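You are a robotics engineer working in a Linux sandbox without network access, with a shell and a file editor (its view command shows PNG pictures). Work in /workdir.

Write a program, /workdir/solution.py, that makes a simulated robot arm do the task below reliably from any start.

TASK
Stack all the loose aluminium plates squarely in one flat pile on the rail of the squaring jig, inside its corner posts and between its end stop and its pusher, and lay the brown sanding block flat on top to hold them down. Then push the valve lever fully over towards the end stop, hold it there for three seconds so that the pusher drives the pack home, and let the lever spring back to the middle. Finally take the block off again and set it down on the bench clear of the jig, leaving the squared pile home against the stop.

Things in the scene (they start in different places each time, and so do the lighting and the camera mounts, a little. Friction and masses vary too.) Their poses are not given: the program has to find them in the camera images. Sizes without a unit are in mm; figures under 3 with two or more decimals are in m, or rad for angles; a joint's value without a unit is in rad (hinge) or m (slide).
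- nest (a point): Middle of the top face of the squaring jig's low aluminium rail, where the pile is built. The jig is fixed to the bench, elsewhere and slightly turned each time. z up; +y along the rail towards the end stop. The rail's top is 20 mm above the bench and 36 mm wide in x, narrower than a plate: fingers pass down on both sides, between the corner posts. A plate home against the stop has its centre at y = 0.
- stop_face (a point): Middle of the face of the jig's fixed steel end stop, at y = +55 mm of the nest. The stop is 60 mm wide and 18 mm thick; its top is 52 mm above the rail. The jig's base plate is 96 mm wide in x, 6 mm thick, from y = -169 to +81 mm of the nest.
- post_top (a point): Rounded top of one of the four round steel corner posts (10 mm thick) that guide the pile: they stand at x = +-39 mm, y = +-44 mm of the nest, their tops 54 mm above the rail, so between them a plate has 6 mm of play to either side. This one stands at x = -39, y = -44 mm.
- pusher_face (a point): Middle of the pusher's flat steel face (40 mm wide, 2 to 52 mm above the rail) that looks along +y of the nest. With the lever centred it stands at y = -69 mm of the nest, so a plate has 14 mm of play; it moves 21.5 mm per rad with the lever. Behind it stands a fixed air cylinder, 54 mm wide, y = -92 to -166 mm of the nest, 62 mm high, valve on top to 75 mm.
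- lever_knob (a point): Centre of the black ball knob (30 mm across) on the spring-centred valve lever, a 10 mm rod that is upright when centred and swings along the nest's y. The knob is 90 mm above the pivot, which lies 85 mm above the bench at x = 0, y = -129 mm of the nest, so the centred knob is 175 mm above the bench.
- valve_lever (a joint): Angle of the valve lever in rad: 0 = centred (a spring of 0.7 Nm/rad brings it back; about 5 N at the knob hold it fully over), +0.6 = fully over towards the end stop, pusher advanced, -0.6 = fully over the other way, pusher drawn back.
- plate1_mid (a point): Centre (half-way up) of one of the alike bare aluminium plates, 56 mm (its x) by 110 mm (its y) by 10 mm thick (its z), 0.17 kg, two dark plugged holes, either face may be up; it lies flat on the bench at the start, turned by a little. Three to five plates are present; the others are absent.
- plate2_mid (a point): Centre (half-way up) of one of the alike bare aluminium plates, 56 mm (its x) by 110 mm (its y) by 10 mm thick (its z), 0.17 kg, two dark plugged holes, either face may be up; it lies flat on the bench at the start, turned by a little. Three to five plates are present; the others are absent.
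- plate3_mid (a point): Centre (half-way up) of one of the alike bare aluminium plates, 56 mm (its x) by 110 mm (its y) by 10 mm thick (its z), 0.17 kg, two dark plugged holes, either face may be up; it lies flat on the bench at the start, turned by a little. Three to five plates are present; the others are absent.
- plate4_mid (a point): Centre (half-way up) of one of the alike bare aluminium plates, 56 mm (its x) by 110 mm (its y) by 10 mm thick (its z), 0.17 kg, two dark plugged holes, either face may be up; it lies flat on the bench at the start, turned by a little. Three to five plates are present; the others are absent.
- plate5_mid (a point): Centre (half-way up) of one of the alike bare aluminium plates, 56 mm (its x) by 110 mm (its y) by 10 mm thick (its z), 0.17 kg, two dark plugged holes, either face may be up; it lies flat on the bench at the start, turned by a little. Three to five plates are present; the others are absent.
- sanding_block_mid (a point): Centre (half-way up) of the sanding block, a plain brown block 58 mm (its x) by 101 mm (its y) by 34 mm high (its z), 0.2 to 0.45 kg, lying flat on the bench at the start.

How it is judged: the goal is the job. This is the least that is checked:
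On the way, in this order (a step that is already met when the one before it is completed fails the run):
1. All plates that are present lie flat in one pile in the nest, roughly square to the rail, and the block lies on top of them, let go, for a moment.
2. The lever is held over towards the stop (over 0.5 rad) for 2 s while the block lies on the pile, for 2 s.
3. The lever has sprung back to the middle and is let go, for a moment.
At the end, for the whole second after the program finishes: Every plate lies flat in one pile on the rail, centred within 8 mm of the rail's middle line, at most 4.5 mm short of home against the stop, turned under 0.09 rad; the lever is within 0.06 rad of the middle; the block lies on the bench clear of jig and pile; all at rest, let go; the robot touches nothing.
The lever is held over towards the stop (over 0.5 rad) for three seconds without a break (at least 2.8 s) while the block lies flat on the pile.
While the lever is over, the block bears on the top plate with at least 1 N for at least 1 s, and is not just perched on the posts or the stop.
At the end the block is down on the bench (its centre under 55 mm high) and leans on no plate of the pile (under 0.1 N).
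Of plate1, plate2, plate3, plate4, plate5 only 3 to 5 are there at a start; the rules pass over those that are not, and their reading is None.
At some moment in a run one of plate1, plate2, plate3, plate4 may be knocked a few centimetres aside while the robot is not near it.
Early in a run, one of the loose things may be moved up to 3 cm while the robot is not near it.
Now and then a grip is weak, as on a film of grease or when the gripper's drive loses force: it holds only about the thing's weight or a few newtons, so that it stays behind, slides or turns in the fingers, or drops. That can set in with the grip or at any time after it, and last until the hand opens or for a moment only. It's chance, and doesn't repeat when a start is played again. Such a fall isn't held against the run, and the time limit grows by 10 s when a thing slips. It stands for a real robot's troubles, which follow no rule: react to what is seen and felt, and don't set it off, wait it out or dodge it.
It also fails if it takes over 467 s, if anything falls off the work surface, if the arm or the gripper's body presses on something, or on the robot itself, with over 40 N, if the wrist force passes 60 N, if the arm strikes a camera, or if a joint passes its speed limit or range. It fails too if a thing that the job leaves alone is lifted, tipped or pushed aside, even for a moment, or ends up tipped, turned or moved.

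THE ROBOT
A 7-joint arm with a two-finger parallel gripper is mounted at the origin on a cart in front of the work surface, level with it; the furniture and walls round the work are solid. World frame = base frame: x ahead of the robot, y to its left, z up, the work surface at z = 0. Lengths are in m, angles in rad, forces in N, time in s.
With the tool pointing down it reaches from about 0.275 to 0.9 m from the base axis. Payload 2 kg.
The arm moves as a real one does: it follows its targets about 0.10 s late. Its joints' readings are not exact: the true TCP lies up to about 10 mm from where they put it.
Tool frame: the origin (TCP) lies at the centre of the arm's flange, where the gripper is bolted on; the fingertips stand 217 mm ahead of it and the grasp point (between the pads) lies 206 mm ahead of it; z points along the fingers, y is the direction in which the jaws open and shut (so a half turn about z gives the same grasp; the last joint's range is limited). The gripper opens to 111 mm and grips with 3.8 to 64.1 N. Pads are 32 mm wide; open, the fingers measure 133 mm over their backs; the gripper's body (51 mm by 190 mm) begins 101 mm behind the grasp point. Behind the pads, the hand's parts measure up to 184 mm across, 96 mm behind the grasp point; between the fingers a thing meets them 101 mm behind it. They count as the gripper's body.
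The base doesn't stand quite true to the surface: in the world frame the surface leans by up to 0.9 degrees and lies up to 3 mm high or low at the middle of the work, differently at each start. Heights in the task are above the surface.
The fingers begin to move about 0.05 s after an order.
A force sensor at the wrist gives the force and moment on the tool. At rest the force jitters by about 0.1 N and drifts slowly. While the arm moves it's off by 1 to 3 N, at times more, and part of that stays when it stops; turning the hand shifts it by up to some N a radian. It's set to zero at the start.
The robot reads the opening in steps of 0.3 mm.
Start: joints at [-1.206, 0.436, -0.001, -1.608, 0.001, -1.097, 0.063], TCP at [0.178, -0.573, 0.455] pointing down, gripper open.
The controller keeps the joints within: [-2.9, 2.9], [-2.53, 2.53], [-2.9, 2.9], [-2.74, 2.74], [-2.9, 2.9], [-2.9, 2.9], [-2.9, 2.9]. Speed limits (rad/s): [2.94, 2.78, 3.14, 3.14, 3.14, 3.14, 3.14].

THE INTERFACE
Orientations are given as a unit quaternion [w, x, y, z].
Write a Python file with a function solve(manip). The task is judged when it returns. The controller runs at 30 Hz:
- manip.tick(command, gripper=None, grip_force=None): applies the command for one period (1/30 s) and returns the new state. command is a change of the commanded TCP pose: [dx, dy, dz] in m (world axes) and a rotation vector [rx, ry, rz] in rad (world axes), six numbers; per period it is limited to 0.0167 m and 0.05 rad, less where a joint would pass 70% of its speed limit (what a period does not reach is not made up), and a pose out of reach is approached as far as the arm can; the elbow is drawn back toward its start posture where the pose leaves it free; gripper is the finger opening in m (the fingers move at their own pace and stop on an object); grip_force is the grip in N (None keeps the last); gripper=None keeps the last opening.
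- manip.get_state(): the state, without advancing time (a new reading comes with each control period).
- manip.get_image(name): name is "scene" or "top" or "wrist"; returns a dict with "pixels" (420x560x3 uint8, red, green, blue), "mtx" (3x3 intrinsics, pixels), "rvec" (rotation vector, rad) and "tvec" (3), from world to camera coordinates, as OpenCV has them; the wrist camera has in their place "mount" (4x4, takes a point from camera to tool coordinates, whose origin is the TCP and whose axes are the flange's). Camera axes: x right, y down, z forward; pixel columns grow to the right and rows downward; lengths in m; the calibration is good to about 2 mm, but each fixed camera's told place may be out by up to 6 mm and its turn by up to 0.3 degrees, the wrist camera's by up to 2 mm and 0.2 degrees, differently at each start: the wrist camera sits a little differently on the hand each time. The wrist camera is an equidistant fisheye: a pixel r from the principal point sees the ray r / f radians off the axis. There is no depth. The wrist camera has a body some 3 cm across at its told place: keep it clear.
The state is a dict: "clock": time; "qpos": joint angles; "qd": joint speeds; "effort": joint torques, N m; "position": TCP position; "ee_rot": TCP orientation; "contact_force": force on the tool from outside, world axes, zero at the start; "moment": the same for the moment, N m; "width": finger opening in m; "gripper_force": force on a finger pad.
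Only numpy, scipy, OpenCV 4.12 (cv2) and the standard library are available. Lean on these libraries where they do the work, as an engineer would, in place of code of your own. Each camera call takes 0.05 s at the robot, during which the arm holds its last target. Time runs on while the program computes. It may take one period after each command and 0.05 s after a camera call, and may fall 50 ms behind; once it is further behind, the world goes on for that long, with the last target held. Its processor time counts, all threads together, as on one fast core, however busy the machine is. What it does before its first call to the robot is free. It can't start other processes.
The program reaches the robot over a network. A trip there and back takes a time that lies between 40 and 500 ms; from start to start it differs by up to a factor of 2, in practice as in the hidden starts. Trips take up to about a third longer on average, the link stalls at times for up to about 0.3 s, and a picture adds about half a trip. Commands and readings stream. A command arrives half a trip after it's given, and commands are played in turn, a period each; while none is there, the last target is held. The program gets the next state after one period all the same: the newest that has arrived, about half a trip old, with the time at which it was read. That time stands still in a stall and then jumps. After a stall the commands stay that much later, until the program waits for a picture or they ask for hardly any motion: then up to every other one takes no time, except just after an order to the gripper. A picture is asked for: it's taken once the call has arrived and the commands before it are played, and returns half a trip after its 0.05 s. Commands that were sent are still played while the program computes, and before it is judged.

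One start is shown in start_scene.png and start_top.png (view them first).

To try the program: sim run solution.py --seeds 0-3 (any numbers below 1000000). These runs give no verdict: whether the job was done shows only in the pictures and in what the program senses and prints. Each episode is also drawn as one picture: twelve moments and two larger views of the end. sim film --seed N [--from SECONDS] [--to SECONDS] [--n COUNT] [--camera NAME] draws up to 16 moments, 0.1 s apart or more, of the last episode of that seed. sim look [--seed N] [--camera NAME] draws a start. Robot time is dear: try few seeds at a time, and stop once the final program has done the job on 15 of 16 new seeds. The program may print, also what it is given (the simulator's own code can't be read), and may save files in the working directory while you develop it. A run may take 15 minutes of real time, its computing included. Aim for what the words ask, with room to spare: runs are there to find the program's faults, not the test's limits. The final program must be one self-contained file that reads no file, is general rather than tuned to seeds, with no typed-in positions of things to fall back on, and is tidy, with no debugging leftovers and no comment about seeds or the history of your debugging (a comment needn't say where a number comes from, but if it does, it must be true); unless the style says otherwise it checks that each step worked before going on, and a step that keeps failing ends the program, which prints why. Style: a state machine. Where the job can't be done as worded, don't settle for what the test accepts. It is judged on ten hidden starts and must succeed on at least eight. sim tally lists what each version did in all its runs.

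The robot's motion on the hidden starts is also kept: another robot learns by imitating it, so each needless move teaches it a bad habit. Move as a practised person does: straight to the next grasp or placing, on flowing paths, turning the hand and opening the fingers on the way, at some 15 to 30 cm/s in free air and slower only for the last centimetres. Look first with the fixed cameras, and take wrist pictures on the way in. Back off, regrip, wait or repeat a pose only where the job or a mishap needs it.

View /workdir/start_scene.png

View /workdir/start_top.png

```bash
cd /workdir; ls -la; sim --help; sim run --help; sim look --help; sim film --help; nproc; python3 -V
```

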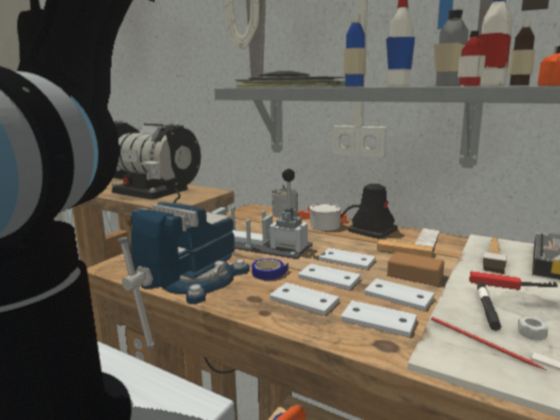

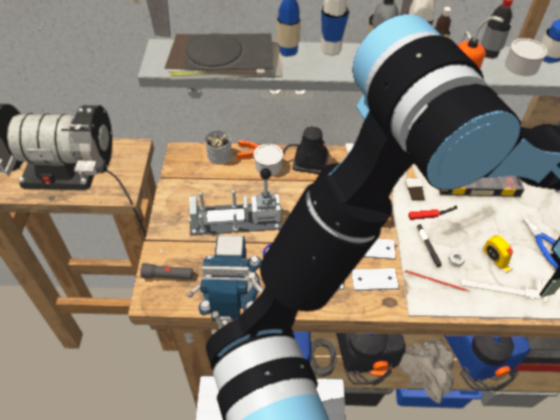

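```text
total 576
drwxr-xr-x  3 agent agent   4096 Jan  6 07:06 .
drwxr-xr-x 23 root  root    4096 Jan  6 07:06 ..
drwxr-xr-x  2 agent agent   4096 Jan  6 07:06 pics
-rw-r--r--  1 agent agent 291671 Jan  1  1970 start_scene.png
-rw-r--r--  1 agent agent 279316 Jan  1  1970 start_top.png
usage: sim [-h] {run,look,film,tally} ...

positional arguments:
  {run,look,film,tally}

options:
  -h, --help            show this help message and exit
usage: sim run [-h] [--seeds SEEDS] [--film] program

positional arguments:
  program

options:
  -h, --help     show this help message and exit
  --seeds SEEDS
  --film
usage: sim look [-h] [--seed SEED] [--camera CAMERA]

options:
  -h, --help       show this help message and exit
  --seed SEED
  --camera CAMERA
usage: sim film [-h] [--seed SEED] [--from START] [--to STOP] [--n N]
                [--camera CAMERA]

options:
  -h, --help       show this help message and exit
  --seed SEED
  --from START
  --to STOP
  --n N
  --camera CAMERA
4
Python 3.13.15
```

```bash
cd /workdir; for s in 0 1 2 3; do for c in scene top wrist; do sim look --seed $s --camera $c; done; done; ls pics; sim tally
```

```text
picture: /workdir/pics/look_1.png
picture: /workdir/pics/look_2.png
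picture: /workdir/pics/look_3.png
picture: /workdir/pics/look_4.png
picture: /workdir/pics/look_5.png
picture: /workdir/pics/look_6.png
picture: /workdir/pics/look_7.png
picture: /workdir/pics/look_8.png
picture: /workdir/pics/look_9.png
picture: /workdir/pics/look_10.png
picture: /workdir/pics/look_11.png
picture: /workdir/pics/look_12.png
look_1.png
look_10.png
look_11.png
look_12.png
look_2.png
look_3.png
look_4.png
look_5.png
look_6.png
look_7.png
look_8.png
look_9.png
no runs yet
```

```bash
cd /workdir; python3 -c "
import cv2,numpy as np
im=[cv2.imread(f'pics/look_{i}.png') for i in range(1,13)]
print([i.shape for i in im])
cv2.imwrite('m.png',np.vstack([np.hstack(im[i*3:i*3+3]) for i in range(4)]))"
```

View /workdir/m.png

```text
[(420, 560, 3), (420, 560, 3), (420, 560, 3), (420, 560, 3), (420, 560, 3), (420, 560, 3), (420, 560, 3), (420, 560, 3), (420, 560, 3), (420, 560, 3), (420, 560, 3), (420, 560, 3)]
```

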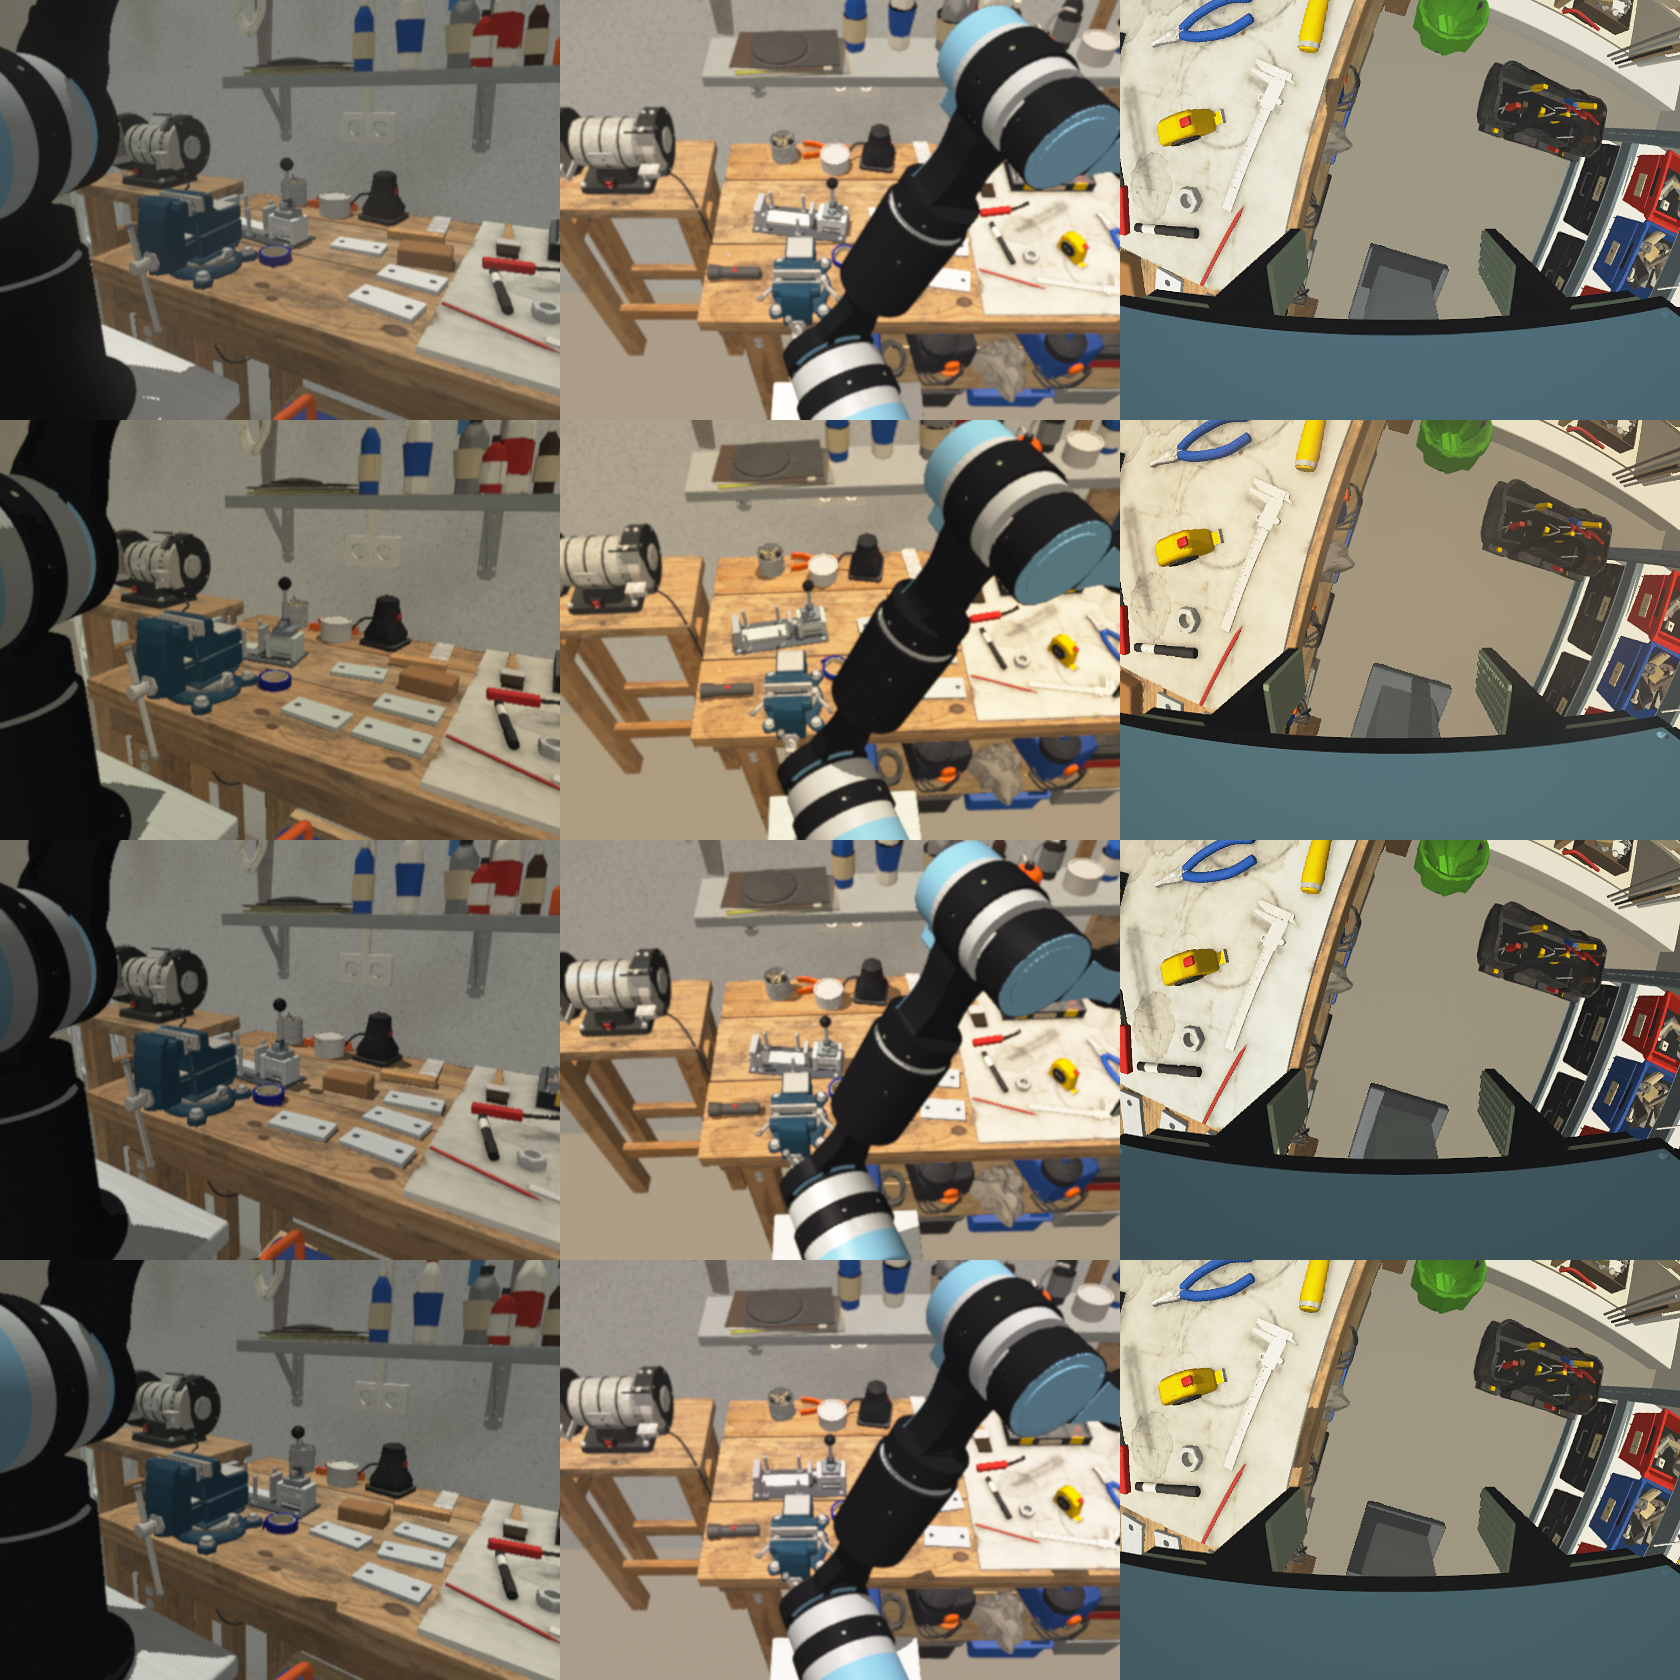

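```bash
cd /workdir; mkdir -p d; cat > probe0.py <<'E'
import numpy as np, pickle, time
def solve(m):
    s=m.get_state(); print(s)
    out={}
    for n in ("scene","top","wrist"):
        im=m.get_image(n); out[n]=im
        print(n,{k:v for k,v in im.items() if k!='pixels'}, m.get_state()['clock'])
    out['s']=s
    pickle.dump(out,open('d/p0_%d.pkl'%int(time.time()*10),'wb'))
    print([ (round(m.tick(np.zeros(6))['clock'],3)) for i in range(20)])
E
sim run probe0.py --seeds 0-1; ls d
```

```text
seed 0: ran (3.93 s)
  peaks (forces smoothed over 0.04 s; joint_speed as a share of its limit): {'wrist_N': 0.03, 'joint_speed': 0.0}
  printed:
    {'clock': 0.0, 'qpos': array([-1.20560330e+00,  4.36295713e-01, -1.11840784e-03, -1.60899884e+00,
            7.23992362e-04, -1.09713491e+00,  6.30143714e-02]), 'qd': array([-0.00104327, -0.00055241, -0.00063379, -0.0004031 ,  0.00037043,
            0.00187002,  0.00010477]), 'effort': array([-2.14524962e-01, -4.46528119e+01, -2.02106901e+00,  1.38730396e+01,
           -7.11177520e-01, -1.47713448e-02,  4.03029837e-02]), 'position': array([ 0.17775778, -0.57279885,  0.45516491]), 'ee_rot': array([-2.98451909e-04,  8.05082887e-01, -5.93162173e-01, -3.05304509e-04]), 'contact_force': array([0., 0., 0.]), 'moment': array([-0.00262878, -0.0017004 , -0.00395411]), 'gripper_force': 0.0, 'width': 0.111044}
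    scene {'mtx': array([[424.40970544,   0.        , 288.37366164],
           [  0.        , 424.40970544, 199.03038962],
           [  0.        ,   0.        ,   1.        ]]), 'rvec': array([ 1.63920146, -0.94827508,  0.67175949]), 'tvec': array([-0.27421114,  0.24307265,  0.47229529])} 0.3917
    top {'mtx': array([[542.0644296 ,   0.        , 281.32560355],
           [  0.        , 542.0644296 , 213.30270182],
           [  0.        ,   0.        ,   1.        ]]), 'rvec': array([ 1.8246326 , -1.8405311 ,  0.63868761]), 'tvec': array([0.01218726, 0.48970171, 1.09062346])} 1.0
    wrist {'mtx': array([[330.95200639,   0.        , 278.30412222],
           [  0.        , 330.95200639, 210.5419819 ],
           [  0.        ,   0.        ,   1.        ]]), 'mount': array([[-2.07870023e-04, -9.73201690e-01, -2.29953099e-01,
             7.18600781e-02],
           [ 9.99999977e-01, -2.12402422e-04, -5.04286458e-06,
             4.89132921e-03],
           [-4.39348709e-05, -2.29953095e-01,  9.73201712e-01,
             2.08200731e-02],
           [ 0.00000000e+00,  0.00000000e+00,  0.00000000e+00,
             1.00000000e+00]])} 1.5667
    [1.6, 1.633, 1.692, 1.725, 1.733, 1.767, 1.8, 1.875, 1.908, 1.917, 1.933, 1.967, 2.0, 2.025, 2.058, 2.092, 2.158, 2.192, 2.242, 2.275]
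seed 1: ran (3.48 s)
  peaks (forces smoothed over 0.04 s; joint_speed as a share of its limit): {'wrist_N': 0.02, 'joint_speed': 0.0}
  printed:
    {'clock': 0.0, 'qpos': array([-1.20561006e+00,  4.36303750e-01, -1.13793829e-03, -1.60900565e+00,
            7.12860402e-04, -1.09710195e+00,  6.29961688e-02]), 'qd': array([-7.58606820e-04, -1.81594523e-05,  9.62967229e-04,  8.15823292e-04,
            3.15459158e-04,  3.35215721e-04,  3.43097157e-04]), 'effort': array([ 4.09321921e-01, -4.47926345e+01, -1.77550864e+00,  1.38821156e+01,
           -6.29941011e-01, -7.18904485e-03,  3.95618023e-02]), 'position': array([ 0.17774438, -0.57280526,  0.45515909]), 'ee_rot': array([-2.85915657e-04,  8.05082538e-01, -5.93162653e-01, -3.02599126e-04]), 'contact_force': array([0., 0., 0.]), 'moment': array([ 0.00390195, -0.00892749,  0.00264129]), 'gripper_force': 0.0, 'width': 0.111044}
    scene {'mtx': array([[424.40970544,   0.        , 288.37366164],
           [  0.        , 424.40970544, 199.03038962],
           [  0.        ,   0.        ,   1.        ]]), 'rvec': array([ 1.67136846, -0.93685511,  0.68693362]), 'tvec': array([-0.27470192,  0.24601067,  0.4515973 ])} 0.3083
    top {'mtx': array([[542.0644296 ,   0.        , 281.32560355],
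           [  0.        , 542.0644296 , 213.30270182],
           [  0.        ,   0.        ,   1.        ]]), 'rvec': array([ 1.81318357, -1.89357496,  0.61325375]), 'tvec': array([0.01403747, 0.46601218, 1.09970899])} 0.725
    wrist {'mtx': array([[330.95200639,   0.        , 278.30412222],
           [  0.        , 330.95200639, 210.5419819 ],
           [  0.        ,   0.        ,   1.        ]]), 'mount': array([[-2.07870023e-04, -9.73201690e-01, -2.29953099e-01,
             7.18602585e-02],
           [ 9.99999977e-01, -2.12402422e-04, -5.04286458e-06,
             4.88972446e-03],
           [-4.39348709e-05, -2.29953095e-01,  9.73201712e-01,
             2.08209600e-02],
           [ 0.00000000e+00,  0.00000000e+00,  0.00000000e+00,
             1.00000000e+00]])} 1.2083
    [1.242, 1.292, 1.325, 1.358, 1.392, 1.425, 1.458, 1.467, 1.508, 1.55, 1.583, 1.6, 1.633, 1.692, 1.725, 1.758, 1.792, 1.808, 1.842, 1.875]
seed 0 drawn, picture: /workdir/pics/film_2_0.png
seed 1 drawn, picture: /workdir/pics/film_2_1.png
2 run
p0_17992192511.pkl
p0_17992192517.pkl
```

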